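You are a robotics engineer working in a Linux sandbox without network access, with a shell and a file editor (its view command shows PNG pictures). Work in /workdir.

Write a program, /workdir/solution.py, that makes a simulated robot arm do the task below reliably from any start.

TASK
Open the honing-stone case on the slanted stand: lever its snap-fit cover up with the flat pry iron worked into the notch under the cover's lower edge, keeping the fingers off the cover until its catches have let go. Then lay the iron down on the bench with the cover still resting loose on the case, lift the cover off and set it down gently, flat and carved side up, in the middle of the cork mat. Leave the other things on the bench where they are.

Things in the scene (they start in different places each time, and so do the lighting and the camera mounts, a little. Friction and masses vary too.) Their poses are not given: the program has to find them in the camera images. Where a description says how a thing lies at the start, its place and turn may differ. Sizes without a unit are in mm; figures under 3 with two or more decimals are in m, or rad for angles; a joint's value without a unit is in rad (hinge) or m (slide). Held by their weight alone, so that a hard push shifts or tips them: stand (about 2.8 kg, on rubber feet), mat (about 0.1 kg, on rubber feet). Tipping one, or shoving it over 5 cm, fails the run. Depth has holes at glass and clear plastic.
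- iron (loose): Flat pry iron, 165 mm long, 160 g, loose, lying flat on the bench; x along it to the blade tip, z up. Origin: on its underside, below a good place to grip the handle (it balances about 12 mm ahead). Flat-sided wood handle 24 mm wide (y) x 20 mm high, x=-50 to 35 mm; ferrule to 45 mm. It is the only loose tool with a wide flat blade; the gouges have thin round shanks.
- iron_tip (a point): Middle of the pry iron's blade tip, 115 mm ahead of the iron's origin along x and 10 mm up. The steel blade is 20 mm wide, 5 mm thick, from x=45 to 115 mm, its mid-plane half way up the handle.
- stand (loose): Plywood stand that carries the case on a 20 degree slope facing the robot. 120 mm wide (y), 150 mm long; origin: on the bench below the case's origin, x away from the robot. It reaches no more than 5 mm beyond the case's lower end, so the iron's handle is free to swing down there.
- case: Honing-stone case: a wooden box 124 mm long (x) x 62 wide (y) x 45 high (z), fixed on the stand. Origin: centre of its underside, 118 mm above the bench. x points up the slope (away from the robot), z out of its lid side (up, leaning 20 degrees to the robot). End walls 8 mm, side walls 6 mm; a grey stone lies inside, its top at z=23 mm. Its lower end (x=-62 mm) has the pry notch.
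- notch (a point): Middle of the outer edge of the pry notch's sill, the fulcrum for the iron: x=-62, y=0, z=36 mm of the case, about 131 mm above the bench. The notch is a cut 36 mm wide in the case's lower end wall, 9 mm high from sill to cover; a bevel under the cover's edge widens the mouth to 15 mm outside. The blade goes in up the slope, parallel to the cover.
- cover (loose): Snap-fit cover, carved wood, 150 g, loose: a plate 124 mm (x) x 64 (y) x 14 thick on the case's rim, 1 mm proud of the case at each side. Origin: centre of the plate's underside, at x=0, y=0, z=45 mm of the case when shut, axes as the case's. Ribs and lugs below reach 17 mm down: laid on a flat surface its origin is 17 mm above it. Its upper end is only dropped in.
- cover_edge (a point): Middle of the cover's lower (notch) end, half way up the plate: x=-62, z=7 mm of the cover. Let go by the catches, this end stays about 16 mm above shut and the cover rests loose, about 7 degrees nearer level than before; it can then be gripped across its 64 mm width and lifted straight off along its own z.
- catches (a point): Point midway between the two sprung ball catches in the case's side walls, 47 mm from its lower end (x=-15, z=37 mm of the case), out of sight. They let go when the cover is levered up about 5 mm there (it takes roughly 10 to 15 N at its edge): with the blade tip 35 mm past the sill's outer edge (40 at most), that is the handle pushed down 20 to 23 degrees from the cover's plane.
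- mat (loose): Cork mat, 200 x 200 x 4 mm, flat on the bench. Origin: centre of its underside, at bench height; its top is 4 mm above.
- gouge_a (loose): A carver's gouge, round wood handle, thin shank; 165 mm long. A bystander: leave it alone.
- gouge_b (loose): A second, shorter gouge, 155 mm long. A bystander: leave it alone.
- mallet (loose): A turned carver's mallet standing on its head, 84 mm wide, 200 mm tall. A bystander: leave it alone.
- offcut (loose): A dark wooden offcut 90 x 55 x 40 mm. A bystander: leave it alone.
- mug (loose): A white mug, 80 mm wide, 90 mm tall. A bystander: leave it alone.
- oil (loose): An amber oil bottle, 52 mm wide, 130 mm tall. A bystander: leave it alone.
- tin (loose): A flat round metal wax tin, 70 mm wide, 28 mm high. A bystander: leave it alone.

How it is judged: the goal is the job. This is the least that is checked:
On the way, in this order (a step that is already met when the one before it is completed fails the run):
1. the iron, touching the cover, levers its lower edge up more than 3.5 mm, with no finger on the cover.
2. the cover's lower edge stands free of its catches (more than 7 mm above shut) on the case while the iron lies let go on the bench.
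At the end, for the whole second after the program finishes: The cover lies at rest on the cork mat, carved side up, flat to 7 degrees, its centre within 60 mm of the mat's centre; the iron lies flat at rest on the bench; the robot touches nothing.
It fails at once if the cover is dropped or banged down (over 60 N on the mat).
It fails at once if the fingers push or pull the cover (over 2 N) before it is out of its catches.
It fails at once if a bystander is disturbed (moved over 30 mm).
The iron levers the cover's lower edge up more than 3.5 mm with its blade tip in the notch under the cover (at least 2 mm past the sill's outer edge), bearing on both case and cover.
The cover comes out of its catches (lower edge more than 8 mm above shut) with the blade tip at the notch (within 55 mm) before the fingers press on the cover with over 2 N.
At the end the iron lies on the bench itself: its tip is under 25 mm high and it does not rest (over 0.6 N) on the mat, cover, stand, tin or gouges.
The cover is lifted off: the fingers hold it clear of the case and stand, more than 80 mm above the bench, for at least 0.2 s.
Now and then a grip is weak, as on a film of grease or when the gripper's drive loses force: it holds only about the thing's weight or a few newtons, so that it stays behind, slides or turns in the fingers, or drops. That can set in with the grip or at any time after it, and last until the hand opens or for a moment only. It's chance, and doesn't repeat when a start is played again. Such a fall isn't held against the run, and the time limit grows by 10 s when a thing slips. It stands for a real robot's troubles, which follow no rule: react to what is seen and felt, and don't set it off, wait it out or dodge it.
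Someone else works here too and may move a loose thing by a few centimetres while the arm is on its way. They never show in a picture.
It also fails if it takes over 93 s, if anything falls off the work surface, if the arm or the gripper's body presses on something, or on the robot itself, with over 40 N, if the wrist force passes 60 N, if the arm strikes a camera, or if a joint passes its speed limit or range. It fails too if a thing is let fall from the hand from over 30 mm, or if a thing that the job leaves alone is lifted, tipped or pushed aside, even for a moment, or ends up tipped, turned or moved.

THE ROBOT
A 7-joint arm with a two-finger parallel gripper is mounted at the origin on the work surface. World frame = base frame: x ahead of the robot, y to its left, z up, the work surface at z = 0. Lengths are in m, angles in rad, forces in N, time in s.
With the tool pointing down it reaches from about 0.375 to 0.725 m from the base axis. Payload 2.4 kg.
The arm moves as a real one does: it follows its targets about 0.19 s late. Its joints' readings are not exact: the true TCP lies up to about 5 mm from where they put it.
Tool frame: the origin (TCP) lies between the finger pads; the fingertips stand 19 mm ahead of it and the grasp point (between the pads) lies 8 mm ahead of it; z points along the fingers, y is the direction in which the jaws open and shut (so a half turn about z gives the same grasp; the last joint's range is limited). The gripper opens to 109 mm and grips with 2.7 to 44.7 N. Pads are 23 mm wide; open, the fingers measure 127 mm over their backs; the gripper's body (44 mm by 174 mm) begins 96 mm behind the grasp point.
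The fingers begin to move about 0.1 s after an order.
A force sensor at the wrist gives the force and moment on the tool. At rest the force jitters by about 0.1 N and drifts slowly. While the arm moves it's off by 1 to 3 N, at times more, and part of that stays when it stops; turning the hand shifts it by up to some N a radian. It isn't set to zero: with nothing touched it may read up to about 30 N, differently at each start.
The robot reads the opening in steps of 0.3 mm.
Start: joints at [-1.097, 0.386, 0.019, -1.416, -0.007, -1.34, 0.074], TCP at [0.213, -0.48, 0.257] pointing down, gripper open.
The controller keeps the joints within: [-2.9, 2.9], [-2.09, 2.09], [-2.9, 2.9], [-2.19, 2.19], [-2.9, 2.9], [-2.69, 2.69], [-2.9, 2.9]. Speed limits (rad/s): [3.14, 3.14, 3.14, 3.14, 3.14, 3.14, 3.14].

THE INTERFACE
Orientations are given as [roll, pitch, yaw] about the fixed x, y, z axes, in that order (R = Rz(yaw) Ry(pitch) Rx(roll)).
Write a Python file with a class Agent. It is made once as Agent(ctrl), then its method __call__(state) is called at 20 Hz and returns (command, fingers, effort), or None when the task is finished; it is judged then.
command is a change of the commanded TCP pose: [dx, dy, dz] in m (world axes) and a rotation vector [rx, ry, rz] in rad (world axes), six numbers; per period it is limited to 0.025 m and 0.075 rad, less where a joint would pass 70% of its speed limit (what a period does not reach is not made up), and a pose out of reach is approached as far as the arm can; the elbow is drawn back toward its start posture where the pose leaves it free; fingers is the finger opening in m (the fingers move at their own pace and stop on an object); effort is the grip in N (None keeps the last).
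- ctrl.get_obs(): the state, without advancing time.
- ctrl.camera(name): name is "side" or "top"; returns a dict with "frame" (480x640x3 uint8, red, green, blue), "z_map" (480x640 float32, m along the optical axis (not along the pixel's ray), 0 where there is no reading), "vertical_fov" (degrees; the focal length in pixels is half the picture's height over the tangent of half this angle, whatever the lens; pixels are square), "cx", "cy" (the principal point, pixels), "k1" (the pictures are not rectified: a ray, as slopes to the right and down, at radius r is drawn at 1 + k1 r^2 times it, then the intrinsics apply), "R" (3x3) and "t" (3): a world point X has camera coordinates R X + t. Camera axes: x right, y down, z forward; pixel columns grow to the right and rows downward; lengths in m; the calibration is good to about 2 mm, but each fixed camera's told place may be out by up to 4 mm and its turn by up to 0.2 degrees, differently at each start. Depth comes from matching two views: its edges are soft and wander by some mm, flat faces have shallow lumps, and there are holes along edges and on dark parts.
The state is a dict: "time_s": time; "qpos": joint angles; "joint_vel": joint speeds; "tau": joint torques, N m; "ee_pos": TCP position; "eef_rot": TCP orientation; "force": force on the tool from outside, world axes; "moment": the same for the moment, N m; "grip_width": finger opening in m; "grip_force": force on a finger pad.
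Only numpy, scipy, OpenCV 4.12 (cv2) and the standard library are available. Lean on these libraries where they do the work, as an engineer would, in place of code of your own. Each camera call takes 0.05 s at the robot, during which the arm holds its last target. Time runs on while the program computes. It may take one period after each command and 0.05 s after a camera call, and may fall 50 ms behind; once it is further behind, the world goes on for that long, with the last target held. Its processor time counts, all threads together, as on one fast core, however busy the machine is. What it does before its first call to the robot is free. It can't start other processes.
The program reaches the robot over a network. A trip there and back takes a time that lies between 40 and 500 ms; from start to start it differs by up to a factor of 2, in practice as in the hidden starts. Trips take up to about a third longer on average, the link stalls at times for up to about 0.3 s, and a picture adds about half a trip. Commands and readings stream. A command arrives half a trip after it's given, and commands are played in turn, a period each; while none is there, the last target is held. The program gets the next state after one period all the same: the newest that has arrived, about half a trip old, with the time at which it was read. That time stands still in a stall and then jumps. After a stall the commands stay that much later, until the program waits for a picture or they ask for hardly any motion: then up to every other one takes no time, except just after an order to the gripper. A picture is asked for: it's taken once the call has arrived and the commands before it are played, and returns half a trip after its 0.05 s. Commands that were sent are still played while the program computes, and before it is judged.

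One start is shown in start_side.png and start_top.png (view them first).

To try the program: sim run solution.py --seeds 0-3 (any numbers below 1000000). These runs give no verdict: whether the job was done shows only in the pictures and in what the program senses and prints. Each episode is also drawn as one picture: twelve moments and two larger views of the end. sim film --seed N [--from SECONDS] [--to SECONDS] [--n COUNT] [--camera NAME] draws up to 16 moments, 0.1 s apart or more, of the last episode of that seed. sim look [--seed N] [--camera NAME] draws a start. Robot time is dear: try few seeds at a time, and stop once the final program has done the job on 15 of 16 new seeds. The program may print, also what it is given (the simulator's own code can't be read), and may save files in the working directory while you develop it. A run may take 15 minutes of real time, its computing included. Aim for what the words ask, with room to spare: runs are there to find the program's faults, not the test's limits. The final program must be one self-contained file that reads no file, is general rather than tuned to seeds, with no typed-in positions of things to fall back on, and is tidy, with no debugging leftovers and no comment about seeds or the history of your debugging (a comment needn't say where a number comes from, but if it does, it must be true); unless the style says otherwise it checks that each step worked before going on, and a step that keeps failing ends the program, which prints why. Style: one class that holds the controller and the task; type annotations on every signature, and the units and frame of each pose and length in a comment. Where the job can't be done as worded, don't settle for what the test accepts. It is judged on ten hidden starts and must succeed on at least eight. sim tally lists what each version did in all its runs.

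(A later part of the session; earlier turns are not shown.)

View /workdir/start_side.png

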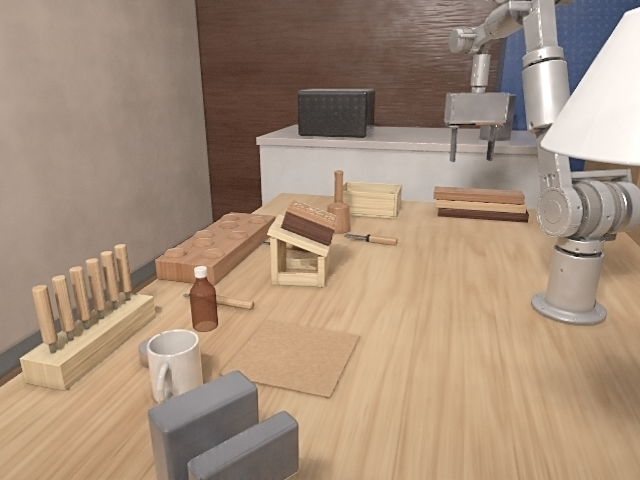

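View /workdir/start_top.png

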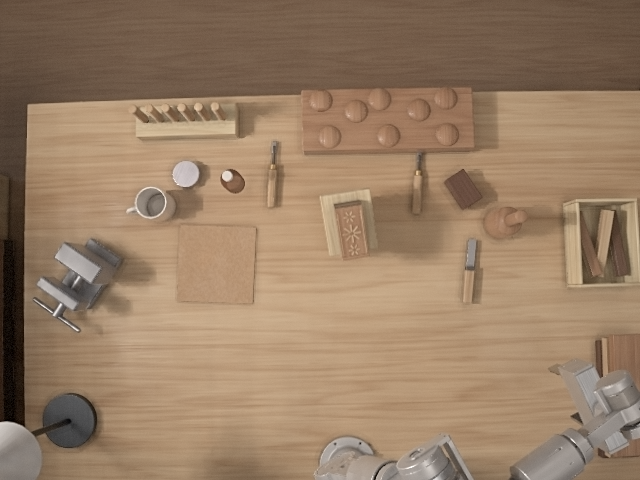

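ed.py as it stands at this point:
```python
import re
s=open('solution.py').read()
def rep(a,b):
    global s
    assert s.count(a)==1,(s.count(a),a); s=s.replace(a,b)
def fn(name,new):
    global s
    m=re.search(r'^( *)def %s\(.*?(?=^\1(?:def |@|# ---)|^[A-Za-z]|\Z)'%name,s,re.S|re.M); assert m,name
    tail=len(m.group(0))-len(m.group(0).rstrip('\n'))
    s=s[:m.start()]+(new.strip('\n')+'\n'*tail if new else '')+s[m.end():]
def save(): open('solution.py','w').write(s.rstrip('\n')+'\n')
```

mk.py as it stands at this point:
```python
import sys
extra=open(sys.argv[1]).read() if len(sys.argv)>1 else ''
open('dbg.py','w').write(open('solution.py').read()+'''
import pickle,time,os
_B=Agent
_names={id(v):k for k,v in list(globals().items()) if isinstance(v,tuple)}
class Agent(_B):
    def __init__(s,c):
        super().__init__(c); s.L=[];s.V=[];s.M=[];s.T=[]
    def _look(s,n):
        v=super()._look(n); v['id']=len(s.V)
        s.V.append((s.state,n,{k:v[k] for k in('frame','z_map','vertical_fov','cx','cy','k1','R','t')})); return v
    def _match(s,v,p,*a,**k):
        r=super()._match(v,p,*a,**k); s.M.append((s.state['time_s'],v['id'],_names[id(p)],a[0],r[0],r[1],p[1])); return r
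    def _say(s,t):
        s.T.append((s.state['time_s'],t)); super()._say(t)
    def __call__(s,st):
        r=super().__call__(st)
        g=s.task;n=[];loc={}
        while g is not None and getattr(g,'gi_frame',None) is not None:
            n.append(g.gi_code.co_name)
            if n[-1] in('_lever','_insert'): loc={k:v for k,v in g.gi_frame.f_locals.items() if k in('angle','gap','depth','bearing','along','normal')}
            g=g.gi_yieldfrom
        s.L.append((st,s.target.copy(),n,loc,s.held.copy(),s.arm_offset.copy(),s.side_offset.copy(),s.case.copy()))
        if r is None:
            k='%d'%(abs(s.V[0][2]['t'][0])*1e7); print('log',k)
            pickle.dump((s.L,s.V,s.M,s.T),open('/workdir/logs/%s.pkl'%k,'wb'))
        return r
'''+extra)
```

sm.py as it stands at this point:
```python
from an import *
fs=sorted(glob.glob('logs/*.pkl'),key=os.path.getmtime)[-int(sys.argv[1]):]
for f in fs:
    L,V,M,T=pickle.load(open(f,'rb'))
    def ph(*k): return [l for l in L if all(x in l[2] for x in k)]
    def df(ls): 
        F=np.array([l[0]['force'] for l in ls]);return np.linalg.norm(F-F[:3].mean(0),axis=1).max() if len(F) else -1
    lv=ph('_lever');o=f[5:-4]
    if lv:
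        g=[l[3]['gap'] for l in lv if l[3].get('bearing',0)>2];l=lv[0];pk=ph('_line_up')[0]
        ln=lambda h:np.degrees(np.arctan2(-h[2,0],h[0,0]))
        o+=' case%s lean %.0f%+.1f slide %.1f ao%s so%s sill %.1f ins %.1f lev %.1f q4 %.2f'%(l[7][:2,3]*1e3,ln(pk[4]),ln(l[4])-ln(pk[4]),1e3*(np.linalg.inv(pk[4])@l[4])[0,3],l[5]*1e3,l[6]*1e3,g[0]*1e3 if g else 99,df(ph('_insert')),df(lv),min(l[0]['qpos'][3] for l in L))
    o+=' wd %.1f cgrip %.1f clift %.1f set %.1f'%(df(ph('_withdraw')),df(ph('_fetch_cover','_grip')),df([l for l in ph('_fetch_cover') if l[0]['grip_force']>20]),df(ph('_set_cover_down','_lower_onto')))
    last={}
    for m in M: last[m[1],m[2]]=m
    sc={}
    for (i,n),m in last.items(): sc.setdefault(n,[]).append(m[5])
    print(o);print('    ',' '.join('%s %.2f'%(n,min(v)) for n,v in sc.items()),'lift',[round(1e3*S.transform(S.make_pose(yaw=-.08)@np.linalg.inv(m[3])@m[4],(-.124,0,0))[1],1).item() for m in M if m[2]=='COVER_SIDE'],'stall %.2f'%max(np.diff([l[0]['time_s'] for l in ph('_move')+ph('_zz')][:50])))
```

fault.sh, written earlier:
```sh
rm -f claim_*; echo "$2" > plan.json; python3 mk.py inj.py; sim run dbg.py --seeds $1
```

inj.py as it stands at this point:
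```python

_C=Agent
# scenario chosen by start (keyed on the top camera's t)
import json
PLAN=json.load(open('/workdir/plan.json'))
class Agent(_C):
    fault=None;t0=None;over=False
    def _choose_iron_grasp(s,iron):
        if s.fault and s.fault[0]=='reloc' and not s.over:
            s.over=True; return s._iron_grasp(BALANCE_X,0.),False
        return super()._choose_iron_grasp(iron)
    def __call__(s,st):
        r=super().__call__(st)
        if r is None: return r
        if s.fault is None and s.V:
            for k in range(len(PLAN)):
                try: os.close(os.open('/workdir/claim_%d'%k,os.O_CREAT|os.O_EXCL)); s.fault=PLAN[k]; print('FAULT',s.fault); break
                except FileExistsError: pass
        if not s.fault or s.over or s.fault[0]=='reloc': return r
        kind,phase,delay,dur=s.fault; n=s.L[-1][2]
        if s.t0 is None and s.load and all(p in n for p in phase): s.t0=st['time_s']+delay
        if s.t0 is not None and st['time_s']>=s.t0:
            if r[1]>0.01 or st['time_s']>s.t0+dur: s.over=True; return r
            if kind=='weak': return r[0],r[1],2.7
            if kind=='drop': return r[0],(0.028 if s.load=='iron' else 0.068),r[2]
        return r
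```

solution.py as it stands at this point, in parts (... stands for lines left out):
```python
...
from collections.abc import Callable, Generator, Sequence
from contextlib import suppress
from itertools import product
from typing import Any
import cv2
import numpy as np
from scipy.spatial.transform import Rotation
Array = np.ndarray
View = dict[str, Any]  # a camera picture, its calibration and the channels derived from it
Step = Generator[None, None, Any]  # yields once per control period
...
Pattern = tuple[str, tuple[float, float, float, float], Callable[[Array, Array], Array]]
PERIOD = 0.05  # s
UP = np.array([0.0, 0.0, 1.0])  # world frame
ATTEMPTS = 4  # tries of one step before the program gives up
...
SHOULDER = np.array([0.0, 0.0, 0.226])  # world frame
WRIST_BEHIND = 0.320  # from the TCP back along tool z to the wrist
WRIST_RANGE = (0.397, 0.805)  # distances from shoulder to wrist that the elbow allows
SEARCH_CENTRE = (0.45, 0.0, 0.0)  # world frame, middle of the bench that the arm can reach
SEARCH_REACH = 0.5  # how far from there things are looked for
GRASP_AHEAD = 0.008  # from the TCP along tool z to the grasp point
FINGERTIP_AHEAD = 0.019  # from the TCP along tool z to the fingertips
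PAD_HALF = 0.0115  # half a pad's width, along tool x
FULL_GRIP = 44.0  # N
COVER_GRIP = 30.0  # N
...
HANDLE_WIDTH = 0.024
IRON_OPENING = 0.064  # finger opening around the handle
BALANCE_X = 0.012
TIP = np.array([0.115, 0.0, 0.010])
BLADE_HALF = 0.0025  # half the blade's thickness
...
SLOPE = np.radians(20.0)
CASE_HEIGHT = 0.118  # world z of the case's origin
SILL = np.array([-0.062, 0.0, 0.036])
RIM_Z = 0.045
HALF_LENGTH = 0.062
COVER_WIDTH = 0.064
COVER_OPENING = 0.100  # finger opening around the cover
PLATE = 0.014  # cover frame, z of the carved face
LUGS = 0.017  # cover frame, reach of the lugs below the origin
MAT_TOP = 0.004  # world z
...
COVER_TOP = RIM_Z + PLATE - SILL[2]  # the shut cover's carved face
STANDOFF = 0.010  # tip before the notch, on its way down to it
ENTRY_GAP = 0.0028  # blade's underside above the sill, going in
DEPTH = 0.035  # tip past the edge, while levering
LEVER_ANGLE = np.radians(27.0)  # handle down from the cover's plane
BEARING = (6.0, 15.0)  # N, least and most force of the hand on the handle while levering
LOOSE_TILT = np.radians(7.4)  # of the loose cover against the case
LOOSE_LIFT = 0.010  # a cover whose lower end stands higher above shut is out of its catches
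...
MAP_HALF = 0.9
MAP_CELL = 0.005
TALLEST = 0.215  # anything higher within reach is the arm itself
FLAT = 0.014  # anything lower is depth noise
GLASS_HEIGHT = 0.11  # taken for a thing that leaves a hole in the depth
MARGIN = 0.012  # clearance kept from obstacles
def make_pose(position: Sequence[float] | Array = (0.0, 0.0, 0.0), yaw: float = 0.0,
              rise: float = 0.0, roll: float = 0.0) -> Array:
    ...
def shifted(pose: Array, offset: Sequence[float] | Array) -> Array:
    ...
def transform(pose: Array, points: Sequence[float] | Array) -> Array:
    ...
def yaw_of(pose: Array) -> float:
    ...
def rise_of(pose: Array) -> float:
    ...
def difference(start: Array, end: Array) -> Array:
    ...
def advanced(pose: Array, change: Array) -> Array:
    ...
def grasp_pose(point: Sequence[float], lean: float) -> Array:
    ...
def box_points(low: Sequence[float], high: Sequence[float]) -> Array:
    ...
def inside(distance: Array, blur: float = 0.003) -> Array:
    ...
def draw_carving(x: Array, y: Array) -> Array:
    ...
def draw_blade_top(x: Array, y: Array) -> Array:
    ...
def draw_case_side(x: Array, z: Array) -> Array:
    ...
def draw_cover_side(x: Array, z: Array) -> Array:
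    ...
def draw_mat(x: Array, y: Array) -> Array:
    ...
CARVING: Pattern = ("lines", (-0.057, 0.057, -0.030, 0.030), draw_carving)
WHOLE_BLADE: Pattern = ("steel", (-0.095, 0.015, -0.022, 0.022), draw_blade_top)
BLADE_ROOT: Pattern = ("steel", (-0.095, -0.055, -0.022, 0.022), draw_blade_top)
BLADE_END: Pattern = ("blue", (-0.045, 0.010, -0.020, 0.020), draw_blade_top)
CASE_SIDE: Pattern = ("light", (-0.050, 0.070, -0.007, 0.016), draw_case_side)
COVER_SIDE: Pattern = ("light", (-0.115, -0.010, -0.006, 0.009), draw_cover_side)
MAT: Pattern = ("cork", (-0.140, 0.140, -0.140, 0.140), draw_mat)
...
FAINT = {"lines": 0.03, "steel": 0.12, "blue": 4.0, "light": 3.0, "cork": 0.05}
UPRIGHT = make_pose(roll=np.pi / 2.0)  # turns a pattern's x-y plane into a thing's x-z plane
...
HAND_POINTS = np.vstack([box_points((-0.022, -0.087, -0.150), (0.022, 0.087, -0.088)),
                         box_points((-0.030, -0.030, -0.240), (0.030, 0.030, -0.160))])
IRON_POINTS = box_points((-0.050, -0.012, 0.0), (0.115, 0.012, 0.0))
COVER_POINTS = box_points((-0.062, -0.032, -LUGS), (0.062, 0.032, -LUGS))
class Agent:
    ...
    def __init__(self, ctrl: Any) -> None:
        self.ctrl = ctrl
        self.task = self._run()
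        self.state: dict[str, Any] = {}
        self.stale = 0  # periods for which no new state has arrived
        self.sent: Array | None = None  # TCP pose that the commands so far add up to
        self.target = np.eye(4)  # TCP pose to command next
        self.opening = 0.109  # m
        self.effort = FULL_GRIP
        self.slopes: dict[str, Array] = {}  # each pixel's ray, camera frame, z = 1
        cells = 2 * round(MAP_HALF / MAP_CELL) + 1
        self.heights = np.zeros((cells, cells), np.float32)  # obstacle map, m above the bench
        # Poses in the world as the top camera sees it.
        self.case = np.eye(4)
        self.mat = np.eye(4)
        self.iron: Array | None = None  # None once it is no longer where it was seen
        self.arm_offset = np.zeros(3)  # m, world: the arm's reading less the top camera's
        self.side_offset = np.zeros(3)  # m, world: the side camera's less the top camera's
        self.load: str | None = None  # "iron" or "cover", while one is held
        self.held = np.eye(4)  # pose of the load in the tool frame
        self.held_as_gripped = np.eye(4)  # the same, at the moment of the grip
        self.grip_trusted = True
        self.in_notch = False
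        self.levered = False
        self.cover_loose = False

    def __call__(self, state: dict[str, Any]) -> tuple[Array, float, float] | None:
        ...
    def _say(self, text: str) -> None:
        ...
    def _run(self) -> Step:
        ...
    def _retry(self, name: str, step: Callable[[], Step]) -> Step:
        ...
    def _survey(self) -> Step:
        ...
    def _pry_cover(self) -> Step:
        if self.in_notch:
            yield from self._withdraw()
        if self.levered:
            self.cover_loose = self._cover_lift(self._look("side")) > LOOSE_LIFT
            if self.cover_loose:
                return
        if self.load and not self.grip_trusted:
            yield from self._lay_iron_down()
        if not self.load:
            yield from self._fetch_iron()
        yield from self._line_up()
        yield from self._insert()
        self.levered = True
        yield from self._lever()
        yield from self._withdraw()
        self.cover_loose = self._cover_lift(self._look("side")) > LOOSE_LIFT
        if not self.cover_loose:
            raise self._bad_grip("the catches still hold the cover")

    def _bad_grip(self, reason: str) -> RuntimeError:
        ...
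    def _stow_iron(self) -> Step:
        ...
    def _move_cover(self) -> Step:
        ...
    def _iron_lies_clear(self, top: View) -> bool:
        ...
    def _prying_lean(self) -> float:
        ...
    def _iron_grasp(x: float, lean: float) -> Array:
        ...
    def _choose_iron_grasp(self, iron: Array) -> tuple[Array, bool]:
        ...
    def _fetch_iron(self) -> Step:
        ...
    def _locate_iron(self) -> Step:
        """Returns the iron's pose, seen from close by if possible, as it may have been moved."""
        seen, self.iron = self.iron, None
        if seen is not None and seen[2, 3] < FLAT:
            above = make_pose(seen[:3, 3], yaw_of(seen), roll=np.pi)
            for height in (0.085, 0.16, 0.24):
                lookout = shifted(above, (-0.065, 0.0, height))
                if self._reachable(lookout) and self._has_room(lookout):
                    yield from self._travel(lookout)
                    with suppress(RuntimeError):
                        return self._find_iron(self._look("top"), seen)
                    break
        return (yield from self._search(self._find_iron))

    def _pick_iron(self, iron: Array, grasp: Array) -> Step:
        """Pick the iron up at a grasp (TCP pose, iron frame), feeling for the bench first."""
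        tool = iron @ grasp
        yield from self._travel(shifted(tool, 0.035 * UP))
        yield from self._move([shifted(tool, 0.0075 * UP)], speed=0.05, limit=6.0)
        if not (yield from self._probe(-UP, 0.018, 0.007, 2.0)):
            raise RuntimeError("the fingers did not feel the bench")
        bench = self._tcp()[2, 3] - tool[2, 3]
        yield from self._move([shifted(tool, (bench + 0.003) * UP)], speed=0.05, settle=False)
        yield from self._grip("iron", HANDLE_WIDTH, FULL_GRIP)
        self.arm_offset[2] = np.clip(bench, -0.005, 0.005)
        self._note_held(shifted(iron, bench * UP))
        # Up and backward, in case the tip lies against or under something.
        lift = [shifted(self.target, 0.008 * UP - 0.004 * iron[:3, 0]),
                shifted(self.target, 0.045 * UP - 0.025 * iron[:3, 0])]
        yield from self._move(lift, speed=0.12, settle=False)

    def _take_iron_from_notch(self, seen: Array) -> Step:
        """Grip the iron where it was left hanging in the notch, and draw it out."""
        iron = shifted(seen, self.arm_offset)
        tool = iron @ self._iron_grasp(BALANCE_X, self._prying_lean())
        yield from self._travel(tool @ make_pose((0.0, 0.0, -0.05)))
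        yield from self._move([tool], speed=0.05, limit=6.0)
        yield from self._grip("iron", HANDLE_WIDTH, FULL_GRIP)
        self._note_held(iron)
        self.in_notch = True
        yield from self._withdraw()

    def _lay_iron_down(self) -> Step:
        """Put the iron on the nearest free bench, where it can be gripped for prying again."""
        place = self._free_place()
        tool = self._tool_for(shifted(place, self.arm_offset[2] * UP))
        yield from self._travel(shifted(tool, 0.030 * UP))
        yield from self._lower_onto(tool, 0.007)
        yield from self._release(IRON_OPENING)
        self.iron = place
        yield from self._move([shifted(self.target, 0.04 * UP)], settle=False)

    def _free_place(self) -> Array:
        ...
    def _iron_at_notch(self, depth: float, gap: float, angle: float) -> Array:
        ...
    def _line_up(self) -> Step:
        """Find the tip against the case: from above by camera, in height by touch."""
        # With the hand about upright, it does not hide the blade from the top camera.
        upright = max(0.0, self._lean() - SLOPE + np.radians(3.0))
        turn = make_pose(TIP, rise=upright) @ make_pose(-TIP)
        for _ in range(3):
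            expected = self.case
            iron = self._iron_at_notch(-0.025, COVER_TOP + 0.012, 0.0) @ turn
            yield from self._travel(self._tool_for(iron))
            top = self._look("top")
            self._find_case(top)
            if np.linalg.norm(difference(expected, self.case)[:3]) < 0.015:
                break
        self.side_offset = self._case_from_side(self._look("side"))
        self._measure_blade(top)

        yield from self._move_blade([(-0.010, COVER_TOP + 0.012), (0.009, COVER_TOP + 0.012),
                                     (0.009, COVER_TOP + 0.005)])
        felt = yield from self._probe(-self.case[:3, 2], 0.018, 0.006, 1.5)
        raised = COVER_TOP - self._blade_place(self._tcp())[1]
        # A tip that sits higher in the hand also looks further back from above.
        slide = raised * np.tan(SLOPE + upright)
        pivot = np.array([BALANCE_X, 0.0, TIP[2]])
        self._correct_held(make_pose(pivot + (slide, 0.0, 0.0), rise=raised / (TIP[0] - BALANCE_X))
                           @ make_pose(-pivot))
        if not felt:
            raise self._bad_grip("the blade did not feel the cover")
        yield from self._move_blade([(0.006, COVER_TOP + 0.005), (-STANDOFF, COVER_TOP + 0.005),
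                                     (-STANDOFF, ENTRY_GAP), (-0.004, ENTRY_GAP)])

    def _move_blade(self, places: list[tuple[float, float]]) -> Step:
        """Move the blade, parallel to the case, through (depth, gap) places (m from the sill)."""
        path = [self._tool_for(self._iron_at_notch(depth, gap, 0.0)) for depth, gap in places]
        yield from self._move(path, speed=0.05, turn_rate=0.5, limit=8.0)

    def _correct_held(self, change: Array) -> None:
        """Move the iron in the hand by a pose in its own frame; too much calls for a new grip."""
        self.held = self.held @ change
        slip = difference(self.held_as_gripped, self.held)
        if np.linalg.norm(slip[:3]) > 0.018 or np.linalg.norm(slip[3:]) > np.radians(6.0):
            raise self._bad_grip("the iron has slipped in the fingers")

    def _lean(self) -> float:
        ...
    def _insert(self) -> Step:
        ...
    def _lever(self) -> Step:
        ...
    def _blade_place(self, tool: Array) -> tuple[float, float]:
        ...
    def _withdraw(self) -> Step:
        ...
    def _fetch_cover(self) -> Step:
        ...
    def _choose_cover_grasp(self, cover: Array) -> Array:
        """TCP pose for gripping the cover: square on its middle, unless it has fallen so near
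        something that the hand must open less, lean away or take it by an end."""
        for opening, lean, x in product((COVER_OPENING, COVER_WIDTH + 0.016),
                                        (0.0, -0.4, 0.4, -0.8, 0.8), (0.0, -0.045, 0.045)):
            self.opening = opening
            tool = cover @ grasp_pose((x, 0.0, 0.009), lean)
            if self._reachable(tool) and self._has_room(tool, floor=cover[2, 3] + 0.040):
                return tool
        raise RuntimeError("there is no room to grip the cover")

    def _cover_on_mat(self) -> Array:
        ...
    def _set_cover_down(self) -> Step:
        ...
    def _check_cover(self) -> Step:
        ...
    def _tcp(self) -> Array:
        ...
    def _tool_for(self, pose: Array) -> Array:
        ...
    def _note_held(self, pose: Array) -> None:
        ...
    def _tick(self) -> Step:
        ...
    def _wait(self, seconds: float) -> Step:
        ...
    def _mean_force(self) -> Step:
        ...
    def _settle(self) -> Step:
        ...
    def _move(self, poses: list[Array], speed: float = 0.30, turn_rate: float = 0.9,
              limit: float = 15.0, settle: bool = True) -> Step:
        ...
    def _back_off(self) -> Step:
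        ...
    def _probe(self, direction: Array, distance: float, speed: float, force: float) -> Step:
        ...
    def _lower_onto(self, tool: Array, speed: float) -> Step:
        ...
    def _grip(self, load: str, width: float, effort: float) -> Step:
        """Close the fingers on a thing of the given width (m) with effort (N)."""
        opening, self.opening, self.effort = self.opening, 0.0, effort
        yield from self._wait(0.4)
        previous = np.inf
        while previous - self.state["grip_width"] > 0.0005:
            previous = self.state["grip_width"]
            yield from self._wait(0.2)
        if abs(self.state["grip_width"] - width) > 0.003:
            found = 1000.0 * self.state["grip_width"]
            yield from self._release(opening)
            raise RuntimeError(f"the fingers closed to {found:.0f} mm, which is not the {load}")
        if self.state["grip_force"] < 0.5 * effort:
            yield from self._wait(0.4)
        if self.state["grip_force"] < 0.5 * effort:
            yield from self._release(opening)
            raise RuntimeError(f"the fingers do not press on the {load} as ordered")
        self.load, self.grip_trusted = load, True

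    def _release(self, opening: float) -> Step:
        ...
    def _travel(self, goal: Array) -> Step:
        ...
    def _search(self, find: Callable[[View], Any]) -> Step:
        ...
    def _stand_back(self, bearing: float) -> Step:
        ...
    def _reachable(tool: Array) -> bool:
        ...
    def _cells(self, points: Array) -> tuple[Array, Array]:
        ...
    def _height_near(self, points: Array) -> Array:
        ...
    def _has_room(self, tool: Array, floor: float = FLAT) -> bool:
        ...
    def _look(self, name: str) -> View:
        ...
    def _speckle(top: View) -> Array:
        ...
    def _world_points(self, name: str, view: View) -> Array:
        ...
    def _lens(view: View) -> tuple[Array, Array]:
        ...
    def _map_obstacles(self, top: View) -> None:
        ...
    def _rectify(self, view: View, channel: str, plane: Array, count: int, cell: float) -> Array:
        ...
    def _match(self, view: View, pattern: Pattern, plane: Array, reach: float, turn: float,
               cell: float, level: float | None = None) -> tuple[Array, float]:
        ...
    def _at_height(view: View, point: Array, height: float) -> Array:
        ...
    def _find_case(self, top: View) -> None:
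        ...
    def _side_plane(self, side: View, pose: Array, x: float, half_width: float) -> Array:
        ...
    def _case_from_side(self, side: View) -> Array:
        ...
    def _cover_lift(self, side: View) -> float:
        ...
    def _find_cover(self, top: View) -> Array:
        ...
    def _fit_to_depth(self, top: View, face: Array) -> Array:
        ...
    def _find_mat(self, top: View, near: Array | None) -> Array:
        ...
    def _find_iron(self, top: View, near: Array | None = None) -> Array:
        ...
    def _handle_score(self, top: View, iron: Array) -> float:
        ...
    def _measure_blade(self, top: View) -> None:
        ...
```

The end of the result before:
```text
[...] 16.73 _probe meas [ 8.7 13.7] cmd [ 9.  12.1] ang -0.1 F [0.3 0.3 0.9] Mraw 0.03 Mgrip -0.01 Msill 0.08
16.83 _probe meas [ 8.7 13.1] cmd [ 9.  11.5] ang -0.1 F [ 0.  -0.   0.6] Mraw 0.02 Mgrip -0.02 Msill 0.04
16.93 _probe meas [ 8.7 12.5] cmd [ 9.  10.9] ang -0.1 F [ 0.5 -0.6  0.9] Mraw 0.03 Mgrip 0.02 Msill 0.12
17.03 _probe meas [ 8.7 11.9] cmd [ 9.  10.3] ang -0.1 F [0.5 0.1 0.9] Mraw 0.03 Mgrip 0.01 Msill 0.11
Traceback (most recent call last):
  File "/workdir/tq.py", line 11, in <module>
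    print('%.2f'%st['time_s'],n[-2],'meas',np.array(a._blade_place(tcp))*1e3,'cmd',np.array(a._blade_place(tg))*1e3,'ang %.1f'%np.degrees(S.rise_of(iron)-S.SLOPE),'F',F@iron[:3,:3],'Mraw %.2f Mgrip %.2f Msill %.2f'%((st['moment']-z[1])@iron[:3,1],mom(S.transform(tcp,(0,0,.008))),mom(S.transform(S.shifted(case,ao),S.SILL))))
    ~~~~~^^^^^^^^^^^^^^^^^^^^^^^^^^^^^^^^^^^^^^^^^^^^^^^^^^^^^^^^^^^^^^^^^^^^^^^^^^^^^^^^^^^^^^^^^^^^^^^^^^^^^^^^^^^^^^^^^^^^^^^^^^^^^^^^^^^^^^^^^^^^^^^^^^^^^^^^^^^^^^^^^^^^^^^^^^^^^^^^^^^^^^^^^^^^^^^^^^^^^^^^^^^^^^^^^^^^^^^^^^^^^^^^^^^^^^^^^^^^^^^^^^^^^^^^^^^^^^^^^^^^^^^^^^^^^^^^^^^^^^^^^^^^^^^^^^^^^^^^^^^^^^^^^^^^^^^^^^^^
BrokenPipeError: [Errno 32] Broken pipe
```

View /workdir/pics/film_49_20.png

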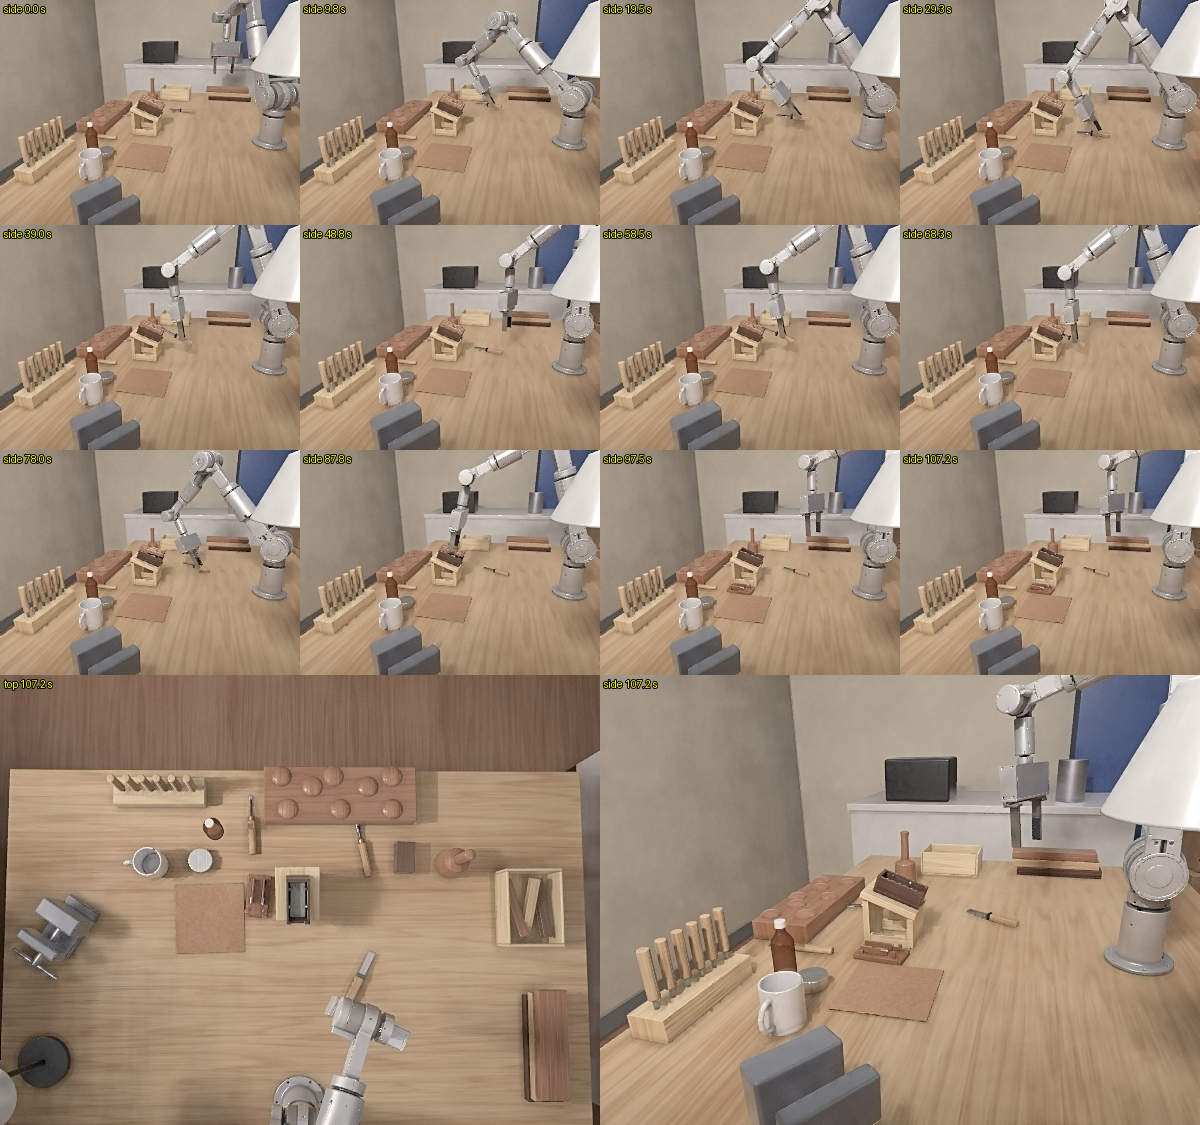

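```bash
cd /workdir; python3 an.py 69137 r 7.0 9.4 | cut -c1-160; echo; python3 an.py 69137 r 36.8 40.3 | cut -c1-160| awk 'NR%2'; echo;  python3 an.py 69137 r 21 23.9 | cut -c1-160; sim tally; sim film --seed 20 --from 14 --to 17.5 --n 4 --camera side
```

```text
7.02 ['_pick_iron', '_probe', '_tick'] [ 417.3 -329.4   22.4] [ 417.1 -329.    25.3] [-0.3  0.   1.3] [-0.06, -0.23, 0.16] w64.0 g0.4
7.11 ['_probe', '_back_off', '_tick'] [ 417.2 -329.    25.1] [ 417.2 -329.    25.1] [-0.1 -0.1  2.5] [-0.05, -0.1, 0.13] w64.0 g1.1
7.22 ['_pick_iron', '_move', '_tick'] [ 417.2 -329.2   26.4] [ 417.1 -329.1   24.9] [0.1 0.7 5.8] [0.01, 0.15, 0.06] w64.0 g2.5
7.31 ['_pick_iron', '_move', '_tick'] [ 417.3 -329.4   27.9] [ 417.1 -329.    24.9] [0.6 0.7 7.4] [0.05, 0.25, 0.05] w64.0 g3.5
7.42 ['_pick_iron', '_grip', '_wait'] [ 417.3 -329.4   28. ] [ 417.1 -329.    24.8] [1.4 0.7 8.9] [0.04, 0.26, 0.07] w64.0 g4.2
7.52 ['_pick_iron', '_grip', '_wait'] [ 417.3 -329.4   28. ] [ 417.1 -329.    24.8] [0.6 0.4 7.7] [0.01, 0.26, 0.07] w64.0 g3.7
7.62 ['_pick_iron', '_grip', '_wait'] [ 417.3 -329.4   28. ] [ 417.2 -329.    24.9] [0.2 0.3 6.2] [0.0, 0.27, 0.07] w64.0 g3.0
7.72 ['_pick_iron', '_grip', '_wait'] [ 417.3 -329.4   28. ] [ 417.1 -329.    25. ] [-0.2  0.   4.3] [-0.09, 0.01, 0.13] w64.0 g1.9
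7.82 ['_pick_iron', '_grip', '_wait'] [ 417.3 -329.4   28. ] [ 417.  -329.5   25.2] [ 0.5 -1.5  2.1] [-0.42, -0.2, 0.34] w62.2 g0.8
7.92 ['_pick_iron', '_grip', '_wait'] [ 417.3 -329.4   28. ] [ 416.  -330.1   25.3] [-0.2 -0.8  1.1] [-0.17, -0.25, 0.24] w50.5 g0.3
8.01 ['_pick_iron', '_grip', '_wait'] [ 417.3 -329.4   28. ] [ 415.2 -330.5   25.8] [-1.2  0.5  0.4] [-0.04, -0.26, 0.16] w37.2 g0.0
8.11 ['_pick_iron', '_grip', '_wait'] [ 417.3 -329.4   28. ] [ 416.3 -329.5   26.2] [-0.7 -0.6 -0.6] [-0.21, -0.4, 0.22] w23.7 g44.0
8.20 ['_pick_iron', '_grip', '_wait'] [ 417.3 -329.4   28. ] [ 417.2 -328.4   26.4] [ 0.2 -0.5 -1.4] [-0.12, -0.48, 0.19] w23.7 g44.0
8.32 ['_pick_iron', '_grip', '_wait'] [ 417.3 -329.4   28. ] [ 418.  -327.6   26.9] [-0.7 -0.7 -1.8] [-0.1, -0.52, 0.19] w23.7 g44.0
8.41 ['_pick_iron', '_grip', '_wait'] [ 417.3 -329.4   28. ] [ 418.2 -327.4   27.1] [-0.2 -0.6 -1.4] [-0.08, -0.48, 0.18] w23.7 g44.0
8.52 ['_pick_iron', '_move', '_tick'] [ 416.9 -329.4   28.7] [ 417.9 -328.    27.4] [-0.2 -0.5 -1.7] [-0.08, -0.49, 0.18] w23.7 g44.0
8.61 ['_pick_iron', '_move', '_tick'] [ 414.8 -329.2   32.9] [ 417.7 -328.3   27.5] [-0.3 -0.4 -1.8] [-0.07, -0.49, 0.17] w23.7 g44.0
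8.72 ['_pick_iron', '_move', '_tick'] [ 410.2 -328.9   41.2] [ 417.6 -328.5   27.6] [-0.3 -0.1 -1.5] [-0.07, -0.49, 0.17] w23.7 g44.0
8.82 ['_pick_iron', '_move', '_tick'] [ 404.5 -328.4   51.5] [ 417.5 -328.6   27.7] [-0.2 -0.5 -1.5] [-0.08, -0.49, 0.17] w23.7 g44.0
8.92 ['_pick_iron', '_move', '_tick'] [ 398.8 -328.    61.6] [ 417.4 -328.8   28.5] [-1.  -0.5 -1.7] [-0.08, -0.5, 0.17] w23.7 g44.0
9.02 ['_pick_iron', '_move', '_tick'] [ 394.5 -327.7   69.1] [ 416.4 -329.    32. ] [-0.2 -0.3 -2.1] [-0.09, -0.53, 0.17] w23.7 g44.0
9.12 ['_pick_iron', '_move', '_tick'] [ 392.7 -327.5   72.5] [ 412.8 -328.3   38.5] [ 0.4 -0.9 -1.9] [-0.06, -0.52, 0.15] w23.7 g44.0
9.22 ['_pick_iron', '_move', '_tick'] [ 392.4 -327.5   73. ] [ 407.5 -328.2   47.4] [ 0.3  0.7 -1.7] [-0.07, -0.49, 0.17] w23.7 g44.0
9.32 ['_travel', '_move', '_tick'] [ 392.3 -325.9   73.2] [ 401.9 -328.    57. ] [-0.7 -0.3 -1.4] [-0.08, -0.47, 0.17] w23.7 g44.0

36.88 ['_line_up', '_probe', '_tick'] [403.9   5.1 143.1] [403.4   5.5 143.4] [-1.  -0.2 -1.3] [-0.05, -0.18, 0.16] w23.7 g44.0
37.08 ['_line_up', '_probe', '_tick'] [404.3   5.1 141.9] [403.6   5.4 143.2] [-1.  -0.1 -1.7] [-0.05, -0.17, 0.17] w23.7 g44.0
37.27 ['_line_up', '_probe', '_tick'] [404.7   5.1 140.8] [404.2   5.5 142.3] [-0.5 -0.4 -1.8] [-0.03, -0.18, 0.16] w23.7 g44.0
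37.48 ['_line_up', '_probe', '_tick'] [405.1   5.1 139.7] [404.9   5.5 141.3] [-0.6 -0.4 -1.4] [-0.05, -0.17, 0.17] w23.7 g44.0
37.67 ['_line_up', '_probe', '_tick'] [405.5   5.1 138.5] [405.6   5.6 140.3] [-0.2 -0.7 -2.1] [-0.04, -0.17, 0.17] w23.7 g44.0
37.88 ['_line_up', '_probe', '_tick'] [405.9   5.1 137.4] [405.6   5.5 139. ] [-0.8 -0.1 -1.7] [-0.04, -0.18, 0.16] w23.7 g44.0
38.07 ['_line_up', '_probe', '_tick'] [406.3   5.1 136.3] [405.7   5.5 137.9] [-0.8 -0.  -1.2] [-0.04, -0.18, 0.17] w23.7 g44.0
38.27 ['_line_up', '_probe', '_tick'] [406.7   5.1 135.2] [406.1   5.5 136.6] [-0.6  0.3 -0.7] [-0.04, -0.17, 0.15] w23.7 g44.0
38.48 ['_line_up', '_probe', '_tick'] [407.1   5.1 134. ] [406.4   5.5 135.4] [-0.8 -0.4 -1.4] [-0.04, -0.14, 0.16] w23.7 g44.0
38.67 ['_line_up', '_probe', '_tick'] [407.6   5.1 132.9] [406.8   5.5 134.3] [-0.7 -0.2 -1.2] [-0.05, -0.14, 0.16] w23.7 g44.0
38.88 ['_line_up', '_probe', '_tick'] [408.    5.1 131.8] [407.2   5.5 133.2] [-1.  -0.4 -1.2] [-0.04, -0.14, 0.17] w23.7 g44.0
39.08 ['_line_up', '_probe', '_tick'] [408.4   5.1 130.7] [407.6   5.5 132.1] [-1.5 -0.5 -1.5] [-0.04, -0.14, 0.16] w23.7 g44.0
39.27 ['_line_up', '_probe', '_tick'] [408.8   5.1 129.5] [408.    5.5 130.9] [-1.4 -1.1 -0.8] [-0.05, -0.13, 0.17] w23.7 g44.0
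39.48 ['_line_up', '_probe', '_tick'] [409.2   5.1 128.4] [408.4   5.5 129.8] [-0.8 -0.7 -1.5] [-0.04, -0.14, 0.16] w23.7 g44.0
39.67 ['_line_up', '_probe', '_tick'] [409.6   5.1 127.3] [408.8   5.5 128.7] [-1.3 -0.3 -1. ] [-0.04, -0.13, 0.15] w23.7 g44.0
39.86 ['_line_up', '_probe', '_tick'] [410.    5.1 126.1] [409.2   5.5 127.7] [-1.  -0.  -0.7] [-0.04, -0.15, 0.16] w23.7 g44.0
40.07 ['_line_up', '_probe', '_tick'] [410.4   5.1 125. ] [409.6   5.5 126.7] [-0.8 -0.3 -0.7] [-0.05, -0.16, 0.17] w23.7 g44.0
40.27 ['_run', '_retry', '_wait'] [410.6   5.1 124.5] [410.1   5.5 125.6] [-0.3 -0.6 -1.2] [-0.05, -0.17, 0.17] w23.7 g44.0

21.07 ['_lower_onto', '_move', '_tick'] [329.7   0.   37.6] [329.6   0.6  47.9] [ 0.  -0.3 -0.5] [-0.04, -0.58, 0.18] w23.7 g44.0
21.18 ['_lower_onto', '_move', '_tick'] [329.7   0.   34.3] [329.6   0.5  44.1] [-0.2 -0.4 -1.1] [-0.04, -0.58, 0.2] w23.7 g44.0
21.28 ['_lower_onto', '_move', '_tick'] [329.7   0.   32.8] [329.6   0.5  40.6] [-0.4 -0.4 -1.7] [-0.04, -0.59, 0.18] w23.7 g44.0
21.38 ['_move', '_settle', '_tick'] [329.7   0.   32.7] [329.6   0.4  37.2] [-0.6 -0.7 -1. ] [-0.05, -0.59, 0.18] w23.7 g44.0
21.48 ['_move', '_settle', '_tick'] [329.7   0.   32.7] [329.5   0.4  34.5] [-0.4  0.5 -1.6] [-0.04, -0.59, 0.18] w23.7 g44.0
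21.58 ['_move', '_settle', '_tick'] [329.7   0.   32.7] [329.6   0.5  33.1] [ 0.  -0.5 -1.7] [-0.03, -0.59, 0.19] w23.7 g44.0
21.68 ['_move', '_settle', '_tick'] [329.7   0.   32.7] [329.6   0.4  32.7] [-0.4 -0.4 -1.6] [-0.04, -0.59, 0.18] w23.7 g44.0
21.78 ['_move', '_settle', '_tick'] [329.7   0.   32.7] [329.5   0.4  32.5] [-0.3 -0.4 -1. ] [-0.03, -0.58, 0.18] w23.7 g44.0
21.88 ['_lay_iron_down', '_lower_onto', '_tick'] [329.7   0.   32.4] [329.6   0.4  32.4] [-0.4 -0.2 -1.2] [-0.04, -0.58, 0.18] w23.7 g44.0
21.98 ['_lay_iron_down', '_lower_onto', '_tick'] [329.7   0.   31.7] [329.6   0.4  32.4] [-0.4 -0.4 -1.4] [-0.04, -0.59, 0.19] w23.7 g44.0
22.08 ['_lay_iron_down', '_lower_onto', '_tick'] [329.7   0.   31. ] [329.6   0.4  32.3] [-0.2 -0.5 -1.1] [-0.03, -0.59, 0.19] w23.7 g44.0
22.18 ['_lay_iron_down', '_lower_onto', '_tick'] [329.7   0.   30.3] [329.6   0.4  31.9] [-0.3 -0.1 -0.8] [-0.04, -0.57, 0.17] w23.7 g44.0
22.27 ['_lay_iron_down', '_lower_onto', '_tick'] [329.7   0.   29.6] [329.6   0.5  31.3] [ 0.  -0.3 -1.3] [-0.03, -0.59, 0.17] w23.7 g44.0
22.38 ['_lay_iron_down', '_lower_onto', '_tick'] [329.7   0.   28.9] [329.6   0.4  30.6] [-0.2 -0.2 -1.2] [-0.04, -0.59, 0.18] w23.7 g44.0
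22.48 ['_lay_iron_down', '_lower_onto', '_tick'] [329.7   0.   28.2] [329.6   0.4  29.9] [-0.  -0.4 -1.2] [-0.04, -0.59, 0.18] w23.7 g44.0
22.58 ['_lay_iron_down', '_lower_onto', '_tick'] [329.7   0.   27.5] [329.6   0.4  29.2] [ 0.1 -0.4 -0.9] [-0.04, -0.59, 0.18] w23.7 g44.0
22.68 ['_lay_iron_down', '_lower_onto', '_tick'] [329.7   0.   26.8] [329.5   0.4  28.6] [-0.  -0.3 -1. ] [-0.04, -0.53, 0.19] w23.7 g44.0
22.78 ['_lay_iron_down', '_lower_onto', '_tick'] [329.7   0.   26.1] [329.5   0.4  27.9] [ 0.7 -0.5  0.6] [-0.02, -0.47, 0.17] w23.7 g44.0
22.88 ['_lay_iron_down', '_lower_onto', '_wait'] [329.4   0.4  28.9] [329.3   0.4  27.9] [ 1.5 -0.8  4.2] [0.01, -0.08, 0.15] w23.7 g44.0
22.98 ['_lay_iron_down', '_lower_onto', '_wait'] [329.4   0.4  28.9] [329.5   0.4  27.2] [ 0.8 -0.2  4.5] [-0.06, -0.02, 0.18] w23.7 g44.0
23.08 ['_lay_iron_down', '_lower_onto', '_wait'] [329.4   0.4  28.9] [329.5   0.4  27.1] [ 0.9 -0.4  3.3] [-0.08, -0.15, 0.18] w23.7 g44.0
23.18 ['_pry_cover', '_lay_iron_down', '_release'] [329.4   0.4  28.9] [329.4   0.5  27.1] [ 0.2 -0.6  0.1] [-0.08, -0.47, 0.22] w23.7 g44.0
23.28 ['_pry_cover', '_lay_iron_down', '_release'] [329.4   0.4  28.9] [329.2   0.7  27.3] [ 0.1 -0.6 -1.4] [-0.04, -0.6, 0.18] w23.7 g44.0
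23.38 ['_pry_cover', '_lay_iron_down', '_release'] [329.4   0.4  28.9] [328.6   0.7  27.8] [-0.8 -0.8  0.4] [-0.05, -0.33, 0.19] w25.2 g0.0
23.48 ['_pry_cover', '_lay_iron_down', '_release'] [329.4   0.4  28.9] [328.5   0.7  27.8] [ 0.2 -0.7  0.5] [-0.05, -0.37, 0.19] w37.2 g0.0
23.58 ['_pry_cover', '_lay_iron_down', '_release'] [329.4   0.4  28.9] [328.5   0.7  27.8] [ 0.  -0.8  0.5] [-0.04, -0.36, 0.19] w51.8 g0.0
23.58 ['_pry_cover', '_lay_iron_down', '_release'] [329.4   0.4  28.9] [328.5   0.7  27.8] [ 0.  -0.8  0.5] [-0.04, -0.36, 0.19] w51.8 g0.0
23.58 ['_pry_cover', '_lay_iron_down', '_release'] [329.4   0.4  28.9] [328.5   0.7  27.8] [ 0.  -0.8  0.5] [-0.04, -0.36, 0.19] w51.8 g0.0
23.88 ['_lay_iron_down', '_move', '_tick'] [329.4   0.4  31. ] [328.9   0.8  28.4] [-0.2 -0.4  0.1] [-0.03, -0.36, 0.19] w64.0 g0.0
version 1, cap.py: 6 runs, on seeds 0-5; peak wrist force 0 N, highest fall 0 mm, largest shift of a thing to be left alone 0 mm
version 2, exp1.py: 1 runs, on seeds 2; peak wrist force 13 N, highest fall 0 mm, largest shift of a thing to be left alone 0 mm
version 3, dbg.py: 1 runs, on seeds 1; peak wrist force 19 N, highest fall 0 mm, largest shift of a thing to be left alone 0 mm
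version 4, dbg.py: 1 runs, on seeds 1; peak wrist force 8 N, highest fall 0 mm, largest shift of a thing to be left alone 0 mm
version 5, dbg.py: 1 runs, on seeds 1; peak wrist force 9 N, highest fall 0 mm, largest shift of a thing to be left alone 0 mm
version 6, dbg.py: 6 runs, on seeds 2-7; peak wrist force 12 N, highest fall 0 mm, largest shift of a thing to be left alone 0 mm
version 7, dbg.py: 4 runs, on seeds 8-11; peak wrist force 22 N, highest fall 174 mm, largest shift of a thing to be left alone 0 mm
version 8, cap.py: 24 runs, on seeds 6-29; peak wrist force 0 N, highest fall 0 mm, largest shift of a thing to be left alone 0 mm
version 9, dbg.py: 4 runs, on seeds 18-21; peak wrist force 9 N, highest fall 144 mm, largest shift of a thing to be left alone 0 mm
version 10, dbg.py: 4 runs, on seeds 20,22-24; peak wrist force 13 N, highest fall 155 mm, largest shift of a thing to be left alone 0 mm
The program as it stands hasn't run.
picture: /workdir/pics/part_1_20.png
```

```bash
cd /workdir; cat > e7.py <<'E'
from ed import *
rep('''        self.grip_trusted = True
        self.in_notch''','''        self.grip_failed = False  # the iron has to be laid down and gripped afresh
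        self.held_known = True  # whether self.held can still be believed
        self.in_notch''')
rep('''        if self.load and not self.grip_trusted:
            yield from self._lay_iron_down()
''','''        if self.load and self.grip_failed:
            yield from self._lay_iron_down()
            if self.held_known:
                yield from self._regrip_iron()
''')
fn('_bad_grip','''
    def _bad_grip(self, reason: str, held_known: bool = False) -> RuntimeError:
        """A setback that calls for a new grip on the iron."""
        self.grip_failed, self.held_known = True, held_known
        return RuntimeError(reason)
''')
rep('self._bad_grip("the blade did not feel the cover")','self._bad_grip("the iron gave way when it touched the cover", held_known=True)')
rep('self._bad_grip("the iron has slipped in the fingers")','self._bad_grip("the iron has slipped in the fingers", held_known=True)')
rep('self.load, self.grip_trusted = load, True','self.load, self.grip_failed = load, False')
rep('self._probe(-self.case[:3, 2], 0.018, 0.006, 1.5)','self._probe(-self.case[:3, 2], 0.014, 0.006, 1.5)')
fn('_pick_iron','''
    def _pick_iron(self, iron: Array, grasp: Array) -> Step:
        """Pick the iron up at a grasp (TCP pose, iron frame), feeling for the bench first."""
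        tool = iron @ grasp
        yield from self._travel(shifted(tool, 0.035 * UP))
        yield from self._move([shifted(tool, 0.0075 * UP)], speed=0.05, limit=6.0)
        if not (yield from self._probe(-UP, 0.018, 0.007, 2.0)):
            raise RuntimeError("the fingers did not feel the bench")
        bench = self._tcp()[2, 3] - tool[2, 3]
        self.arm_offset[2] = np.clip(bench, -0.005, 0.005)
        yield from self._lift_iron(shifted(iron, bench * UP), grasp)

    def _regrip_iron(self) -> Step:
        """Take a new prying grip on the iron just laid down, which is still between the fingers."""
        iron, self.iron = shifted(self.iron, self.arm_offset[2] * UP), None
        yield from self._lift_iron(iron, self._iron_grasp(BALANCE_X, self._prying_lean()))

    def _lift_iron(self, iron: Array, grasp: Array) -> Step:
        """Grip the iron, at a pose as the arm reads it, with the fingertips just off the bench.
        It is lifted up and backward, in case its tip lies against or under something."""
        yield from self._move([shifted(iron @ grasp, 0.003 * UP)], speed=0.05, settle=False)
        yield from self._grip("iron", HANDLE_WIDTH, FULL_GRIP)
        self._note_held(iron)
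        lift = [shifted(self.target, 0.008 * UP - 0.004 * iron[:3, 0]),
                shifted(self.target, 0.045 * UP - 0.025 * iron[:3, 0])]
        yield from self._move(lift, speed=0.12, settle=False)
''')
rep('''        self.iron = place
        yield from self._move([shifted(self.target, 0.04 * UP)], settle=False)
''','''        self.iron = place
''')
rep('''        seen, self.iron = self.iron, None
        if seen is not None and seen[2, 3] < FLAT:
''','''        seen, self.iron = self.iron, None
        if seen is not None and seen[2, 3] < FLAT:
            if self.target[2, 3] < 0.05:
                yield from self._move([shifted(self.target, 0.04 * UP)], settle=False)
''')
rep('grasp_pose((x, 0.0, 0.009), lean)','grasp_pose((x, 0.0, 0.5 * PLATE), lean)')
rep('yield from self._move(path, speed=0.05, turn_rate=0.5, limit=8.0)','yield from self._move(path, speed=0.05, turn_rate=0.7, limit=8.0)')
save()
E
python3 e7.py; sed -i "s/s.load and all/s.load and s.L[-1][2][-1:]!=['_grip'] and all/" inj.py
bash fault.sh 20-20 '[["weak",["_lift_iron"],0,99]]'; python3 mk.py; sim run dbg.py --seeds 30-35; python3 sm.py 7
```

```text
seed 20: ran (74.03 s, 0.39 s of it while the program computed)
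  peaks (forces smoothed over 0.04 s; joint_speed as a share of its limit): {'wrist_N': 10.08, 'joint_speed': 0.35}; upsets: ['iron was moved 26 mm at 1.1 s']
  printed:
      0.0 s  surveying the bench
      0.0 s  prying the cover loose
    FAULT ['weak', ['_lift_iron'], 0, 99]
      9.5 s  setback: the iron slipped out of the fingers
      9.9 s  prying the cover loose
     40.9 s  laying the iron down
     49.5 s  moving the cover to the mat
     55.3 s  setback: the fingers do not press on the cover as ordered
     55.7 s  moving the cover to the mat
     72.3 s  the cover lies 1 mm from the middle of the mat
     72.3 s  done
    log 69137
seed 20 drawn, picture: /workdir/pics/film_53_20.png
1 run
seed 30: ran (55.66 s, 0.28 s of it while the program computed)
  peaks (forces smoothed over 0.04 s; joint_speed as a share of its limit): {'wrist_N': 9.47, 'joint_speed': 0.35}
  printed:
      0.0 s  surveying the bench
      0.0 s  prying the cover loose
     29.4 s  laying the iron down
     37.4 s  moving the cover to the mat
     53.8 s  the cover lies 7 mm from the middle of the mat
     53.8 s  done
    log 246292
seed 31: ran (54.14 s, 0.39 s of it while the program computed)
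  peaks (forces smoothed over 0.04 s; joint_speed as a share of its limit): {'wrist_N': 11.88, 'joint_speed': 0.49}; upsets: ['iron was moved 18 mm at 3.0 s']
  printed:
      0.0 s  surveying the bench
      0.0 s  prying the cover loose
     30.1 s  laying the iron down
     36.1 s  moving the cover to the mat
     52.3 s  the cover lies 4 mm from the middle of the mat
     52.3 s  done
    log 138758
seed 32: ran (55.68 s, 0.53 s of it while the program computed)
  peaks (forces smoothed over 0.04 s; joint_speed as a share of its limit): {'wrist_N': 9.25, 'joint_speed': 0.42}
  printed:
      0.0 s  surveying the bench
      0.0 s  prying the cover loose
     31.6 s  laying the iron down
     39.1 s  moving the cover to the mat
     54.0 s  the cover lies 7 mm from the middle of the mat
     54.0 s  done
    log 270009
seed 33: ran (56.84 s, 0.33 s of it while the program computed)
  peaks (forces smoothed over 0.04 s; joint_speed as a share of its limit): {'wrist_N': 8.66, 'joint_speed': 0.31}; upsets: ['iron was moved 18 mm at 3.0 s']
  printed:
      0.0 s  surveying the bench
      0.0 s  prying the cover loose
     32.3 s  laying the iron down
     39.7 s  moving the cover to the mat
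     55.1 s  the cover lies 6 mm from the middle of the mat
     55.1 s  done
    log 120979
seed 34: ran (55.83 s, 0.38 s of it while the program computed)
  peaks (forces smoothed over 0.04 s; joint_speed as a share of its limit): {'wrist_N': 7.62, 'joint_speed': 0.36}
  printed:
      0.0 s  surveying the bench
      0.0 s  prying the cover loose
     31.1 s  laying the iron down
     38.5 s  moving the cover to the mat
     54.0 s  the cover lies 1 mm from the middle of the mat
     54.0 s  done
    log 25113
seed 35: ran (53.7 s, 0.31 s of it while the program computed)
  peaks (forces smoothed over 0.04 s; joint_speed as a share of its limit): {'wrist_N': 8.22, 'joint_speed': 0.41}; upsets: ['iron was moved 22 mm at 1.2 s']
  printed:
      0.0 s  surveying the bench
      0.0 s  prying the cover loose
     28.5 s  laying the iron down
     36.2 s  moving the cover to the mat
     52.0 s  the cover lies 1 mm from the middle of the mat
     52.0 s  done
    log 282484
seed 30 drawn, picture: /workdir/pics/film_59_30.png
seed 31 drawn, picture: /workdir/pics/film_59_31.png
seed 32 drawn, picture: /workdir/pics/film_59_32.png
seed 33 drawn, picture: /workdir/pics/film_59_33.png
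seed 34 drawn, picture: /workdir/pics/film_59_34.png
seed 35 drawn, picture: /workdir/pics/film_59_35.png
6 run
69137 case[574.5   1.7] lean 30+1.8 slide 1.4 ao[-0.   5.   2.8] so[4.9 0.  0.4] sill -2.1 ins 1.4 lev 10.2 q4 -2.12 wd 7.0 cgrip 0.9 clift 3.0 set 6.3
     CARVING 0.74 MAT 0.51 WHOLE_BLADE 0.96 CASE_SIDE 0.98 BLADE_END 0.95 COVER_SIDE 0.86 lift [17.5, 16.6] stall 0.35
138758 case[654.6 -50.5] lean 20-0.8 slide -0.2 ao[-0.  -0.   3.2] so[-8.5  0.2  1.9] sill 0.2 ins 1.1 lev 14.2 q4 -2.11 wd 10.0 cgrip 1.3 clift 2.5 set 4.6
     CARVING 0.77 MAT 0.40 WHOLE_BLADE 0.96 CASE_SIDE 0.98 BLADE_END 0.96 COVER_SIDE 0.91 lift [18.0, 16.8] stall 0.38
246292 case[580.9 -14. ] lean 30+1.7 slide 1.3 ao[-0.1  2.4  2.8] so[7.5 0.3 2. ] sill -1.8 ins 1.5 lev 9.9 q4 -2.10 wd 5.5 cgrip 1.2 clift 1.8 set 11.5
     CARVING 0.68 MAT 0.51 WHOLE_BLADE 0.97 CASE_SIDE 0.97 BLADE_END 0.91 COVER_SIDE 0.90 lift [18.1, 16.6] stall 0.41
270009 case[577.4  70.1] lean 30+2.0 slide 6.1 ao[ 1.  -4.5  2.7] so[2.  0.4 2.1] sill -2.1 ins 1.1 lev 10.4 q4 -2.11 wd 9.5 cgrip 2.6 clift 3.2 set 5.4
     CARVING 0.60 MAT 0.54 WHOLE_BLADE 0.93 CASE_SIDE 0.97 BLADE_END 0.95 COVER_SIDE 0.92 lift [17.5, 15.4] stall 0.55
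120979 case[601.3 -30.3] lean 26+1.7 slide 0.0 ao[-0.2 -1.4  2.6] so[-1.4  0.2 -4. ] sill -1.6 ins 1.0 lev 10.8 q4 -2.16 wd 8.8 cgrip 4.4 clift 4.9 set 6.5
     CARVING 0.71 MAT 0.59 WHOLE_BLADE 0.96 CASE_SIDE 0.98 BLADE_END 0.96 COVER_SIDE 0.93 lift [17.1, 16.0] stall 0.44
25113 case[584.5  -0.7] lean 30+1.8 slide 1.8 ao[-0.3  4.   3.2] so[-0.6 -0.  -0.2] sill -2.1 ins 1.2 lev 8.6 q4 -2.09 wd 5.7 cgrip 1.4 clift 2.7 set 5.0
     CARVING 0.75 MAT 0.57 WHOLE_BLADE 0.95 CASE_SIDE 0.98 BLADE_END 0.95 COVER_SIDE 0.94 lift [17.5, 16.0] stall 0.41
282484 case[637.3 -16.3] lean 20+1.1 slide 1.4 ao[ 0.1 -0.4  2.8] so[-1.9 -0.4 -4.2] sill -1.1 ins 1.0 lev 11.1 q4 -2.10 wd 9.7 cgrip 0.7 clift 2.3 set 7.5
     CARVING 0.56 MAT 0.44 WHOLE_BLADE 0.95 CASE_SIDE 0.98 BLADE_END 0.96 COVER_SIDE 0.92 lift [16.3, 16.0] stall 0.37
```

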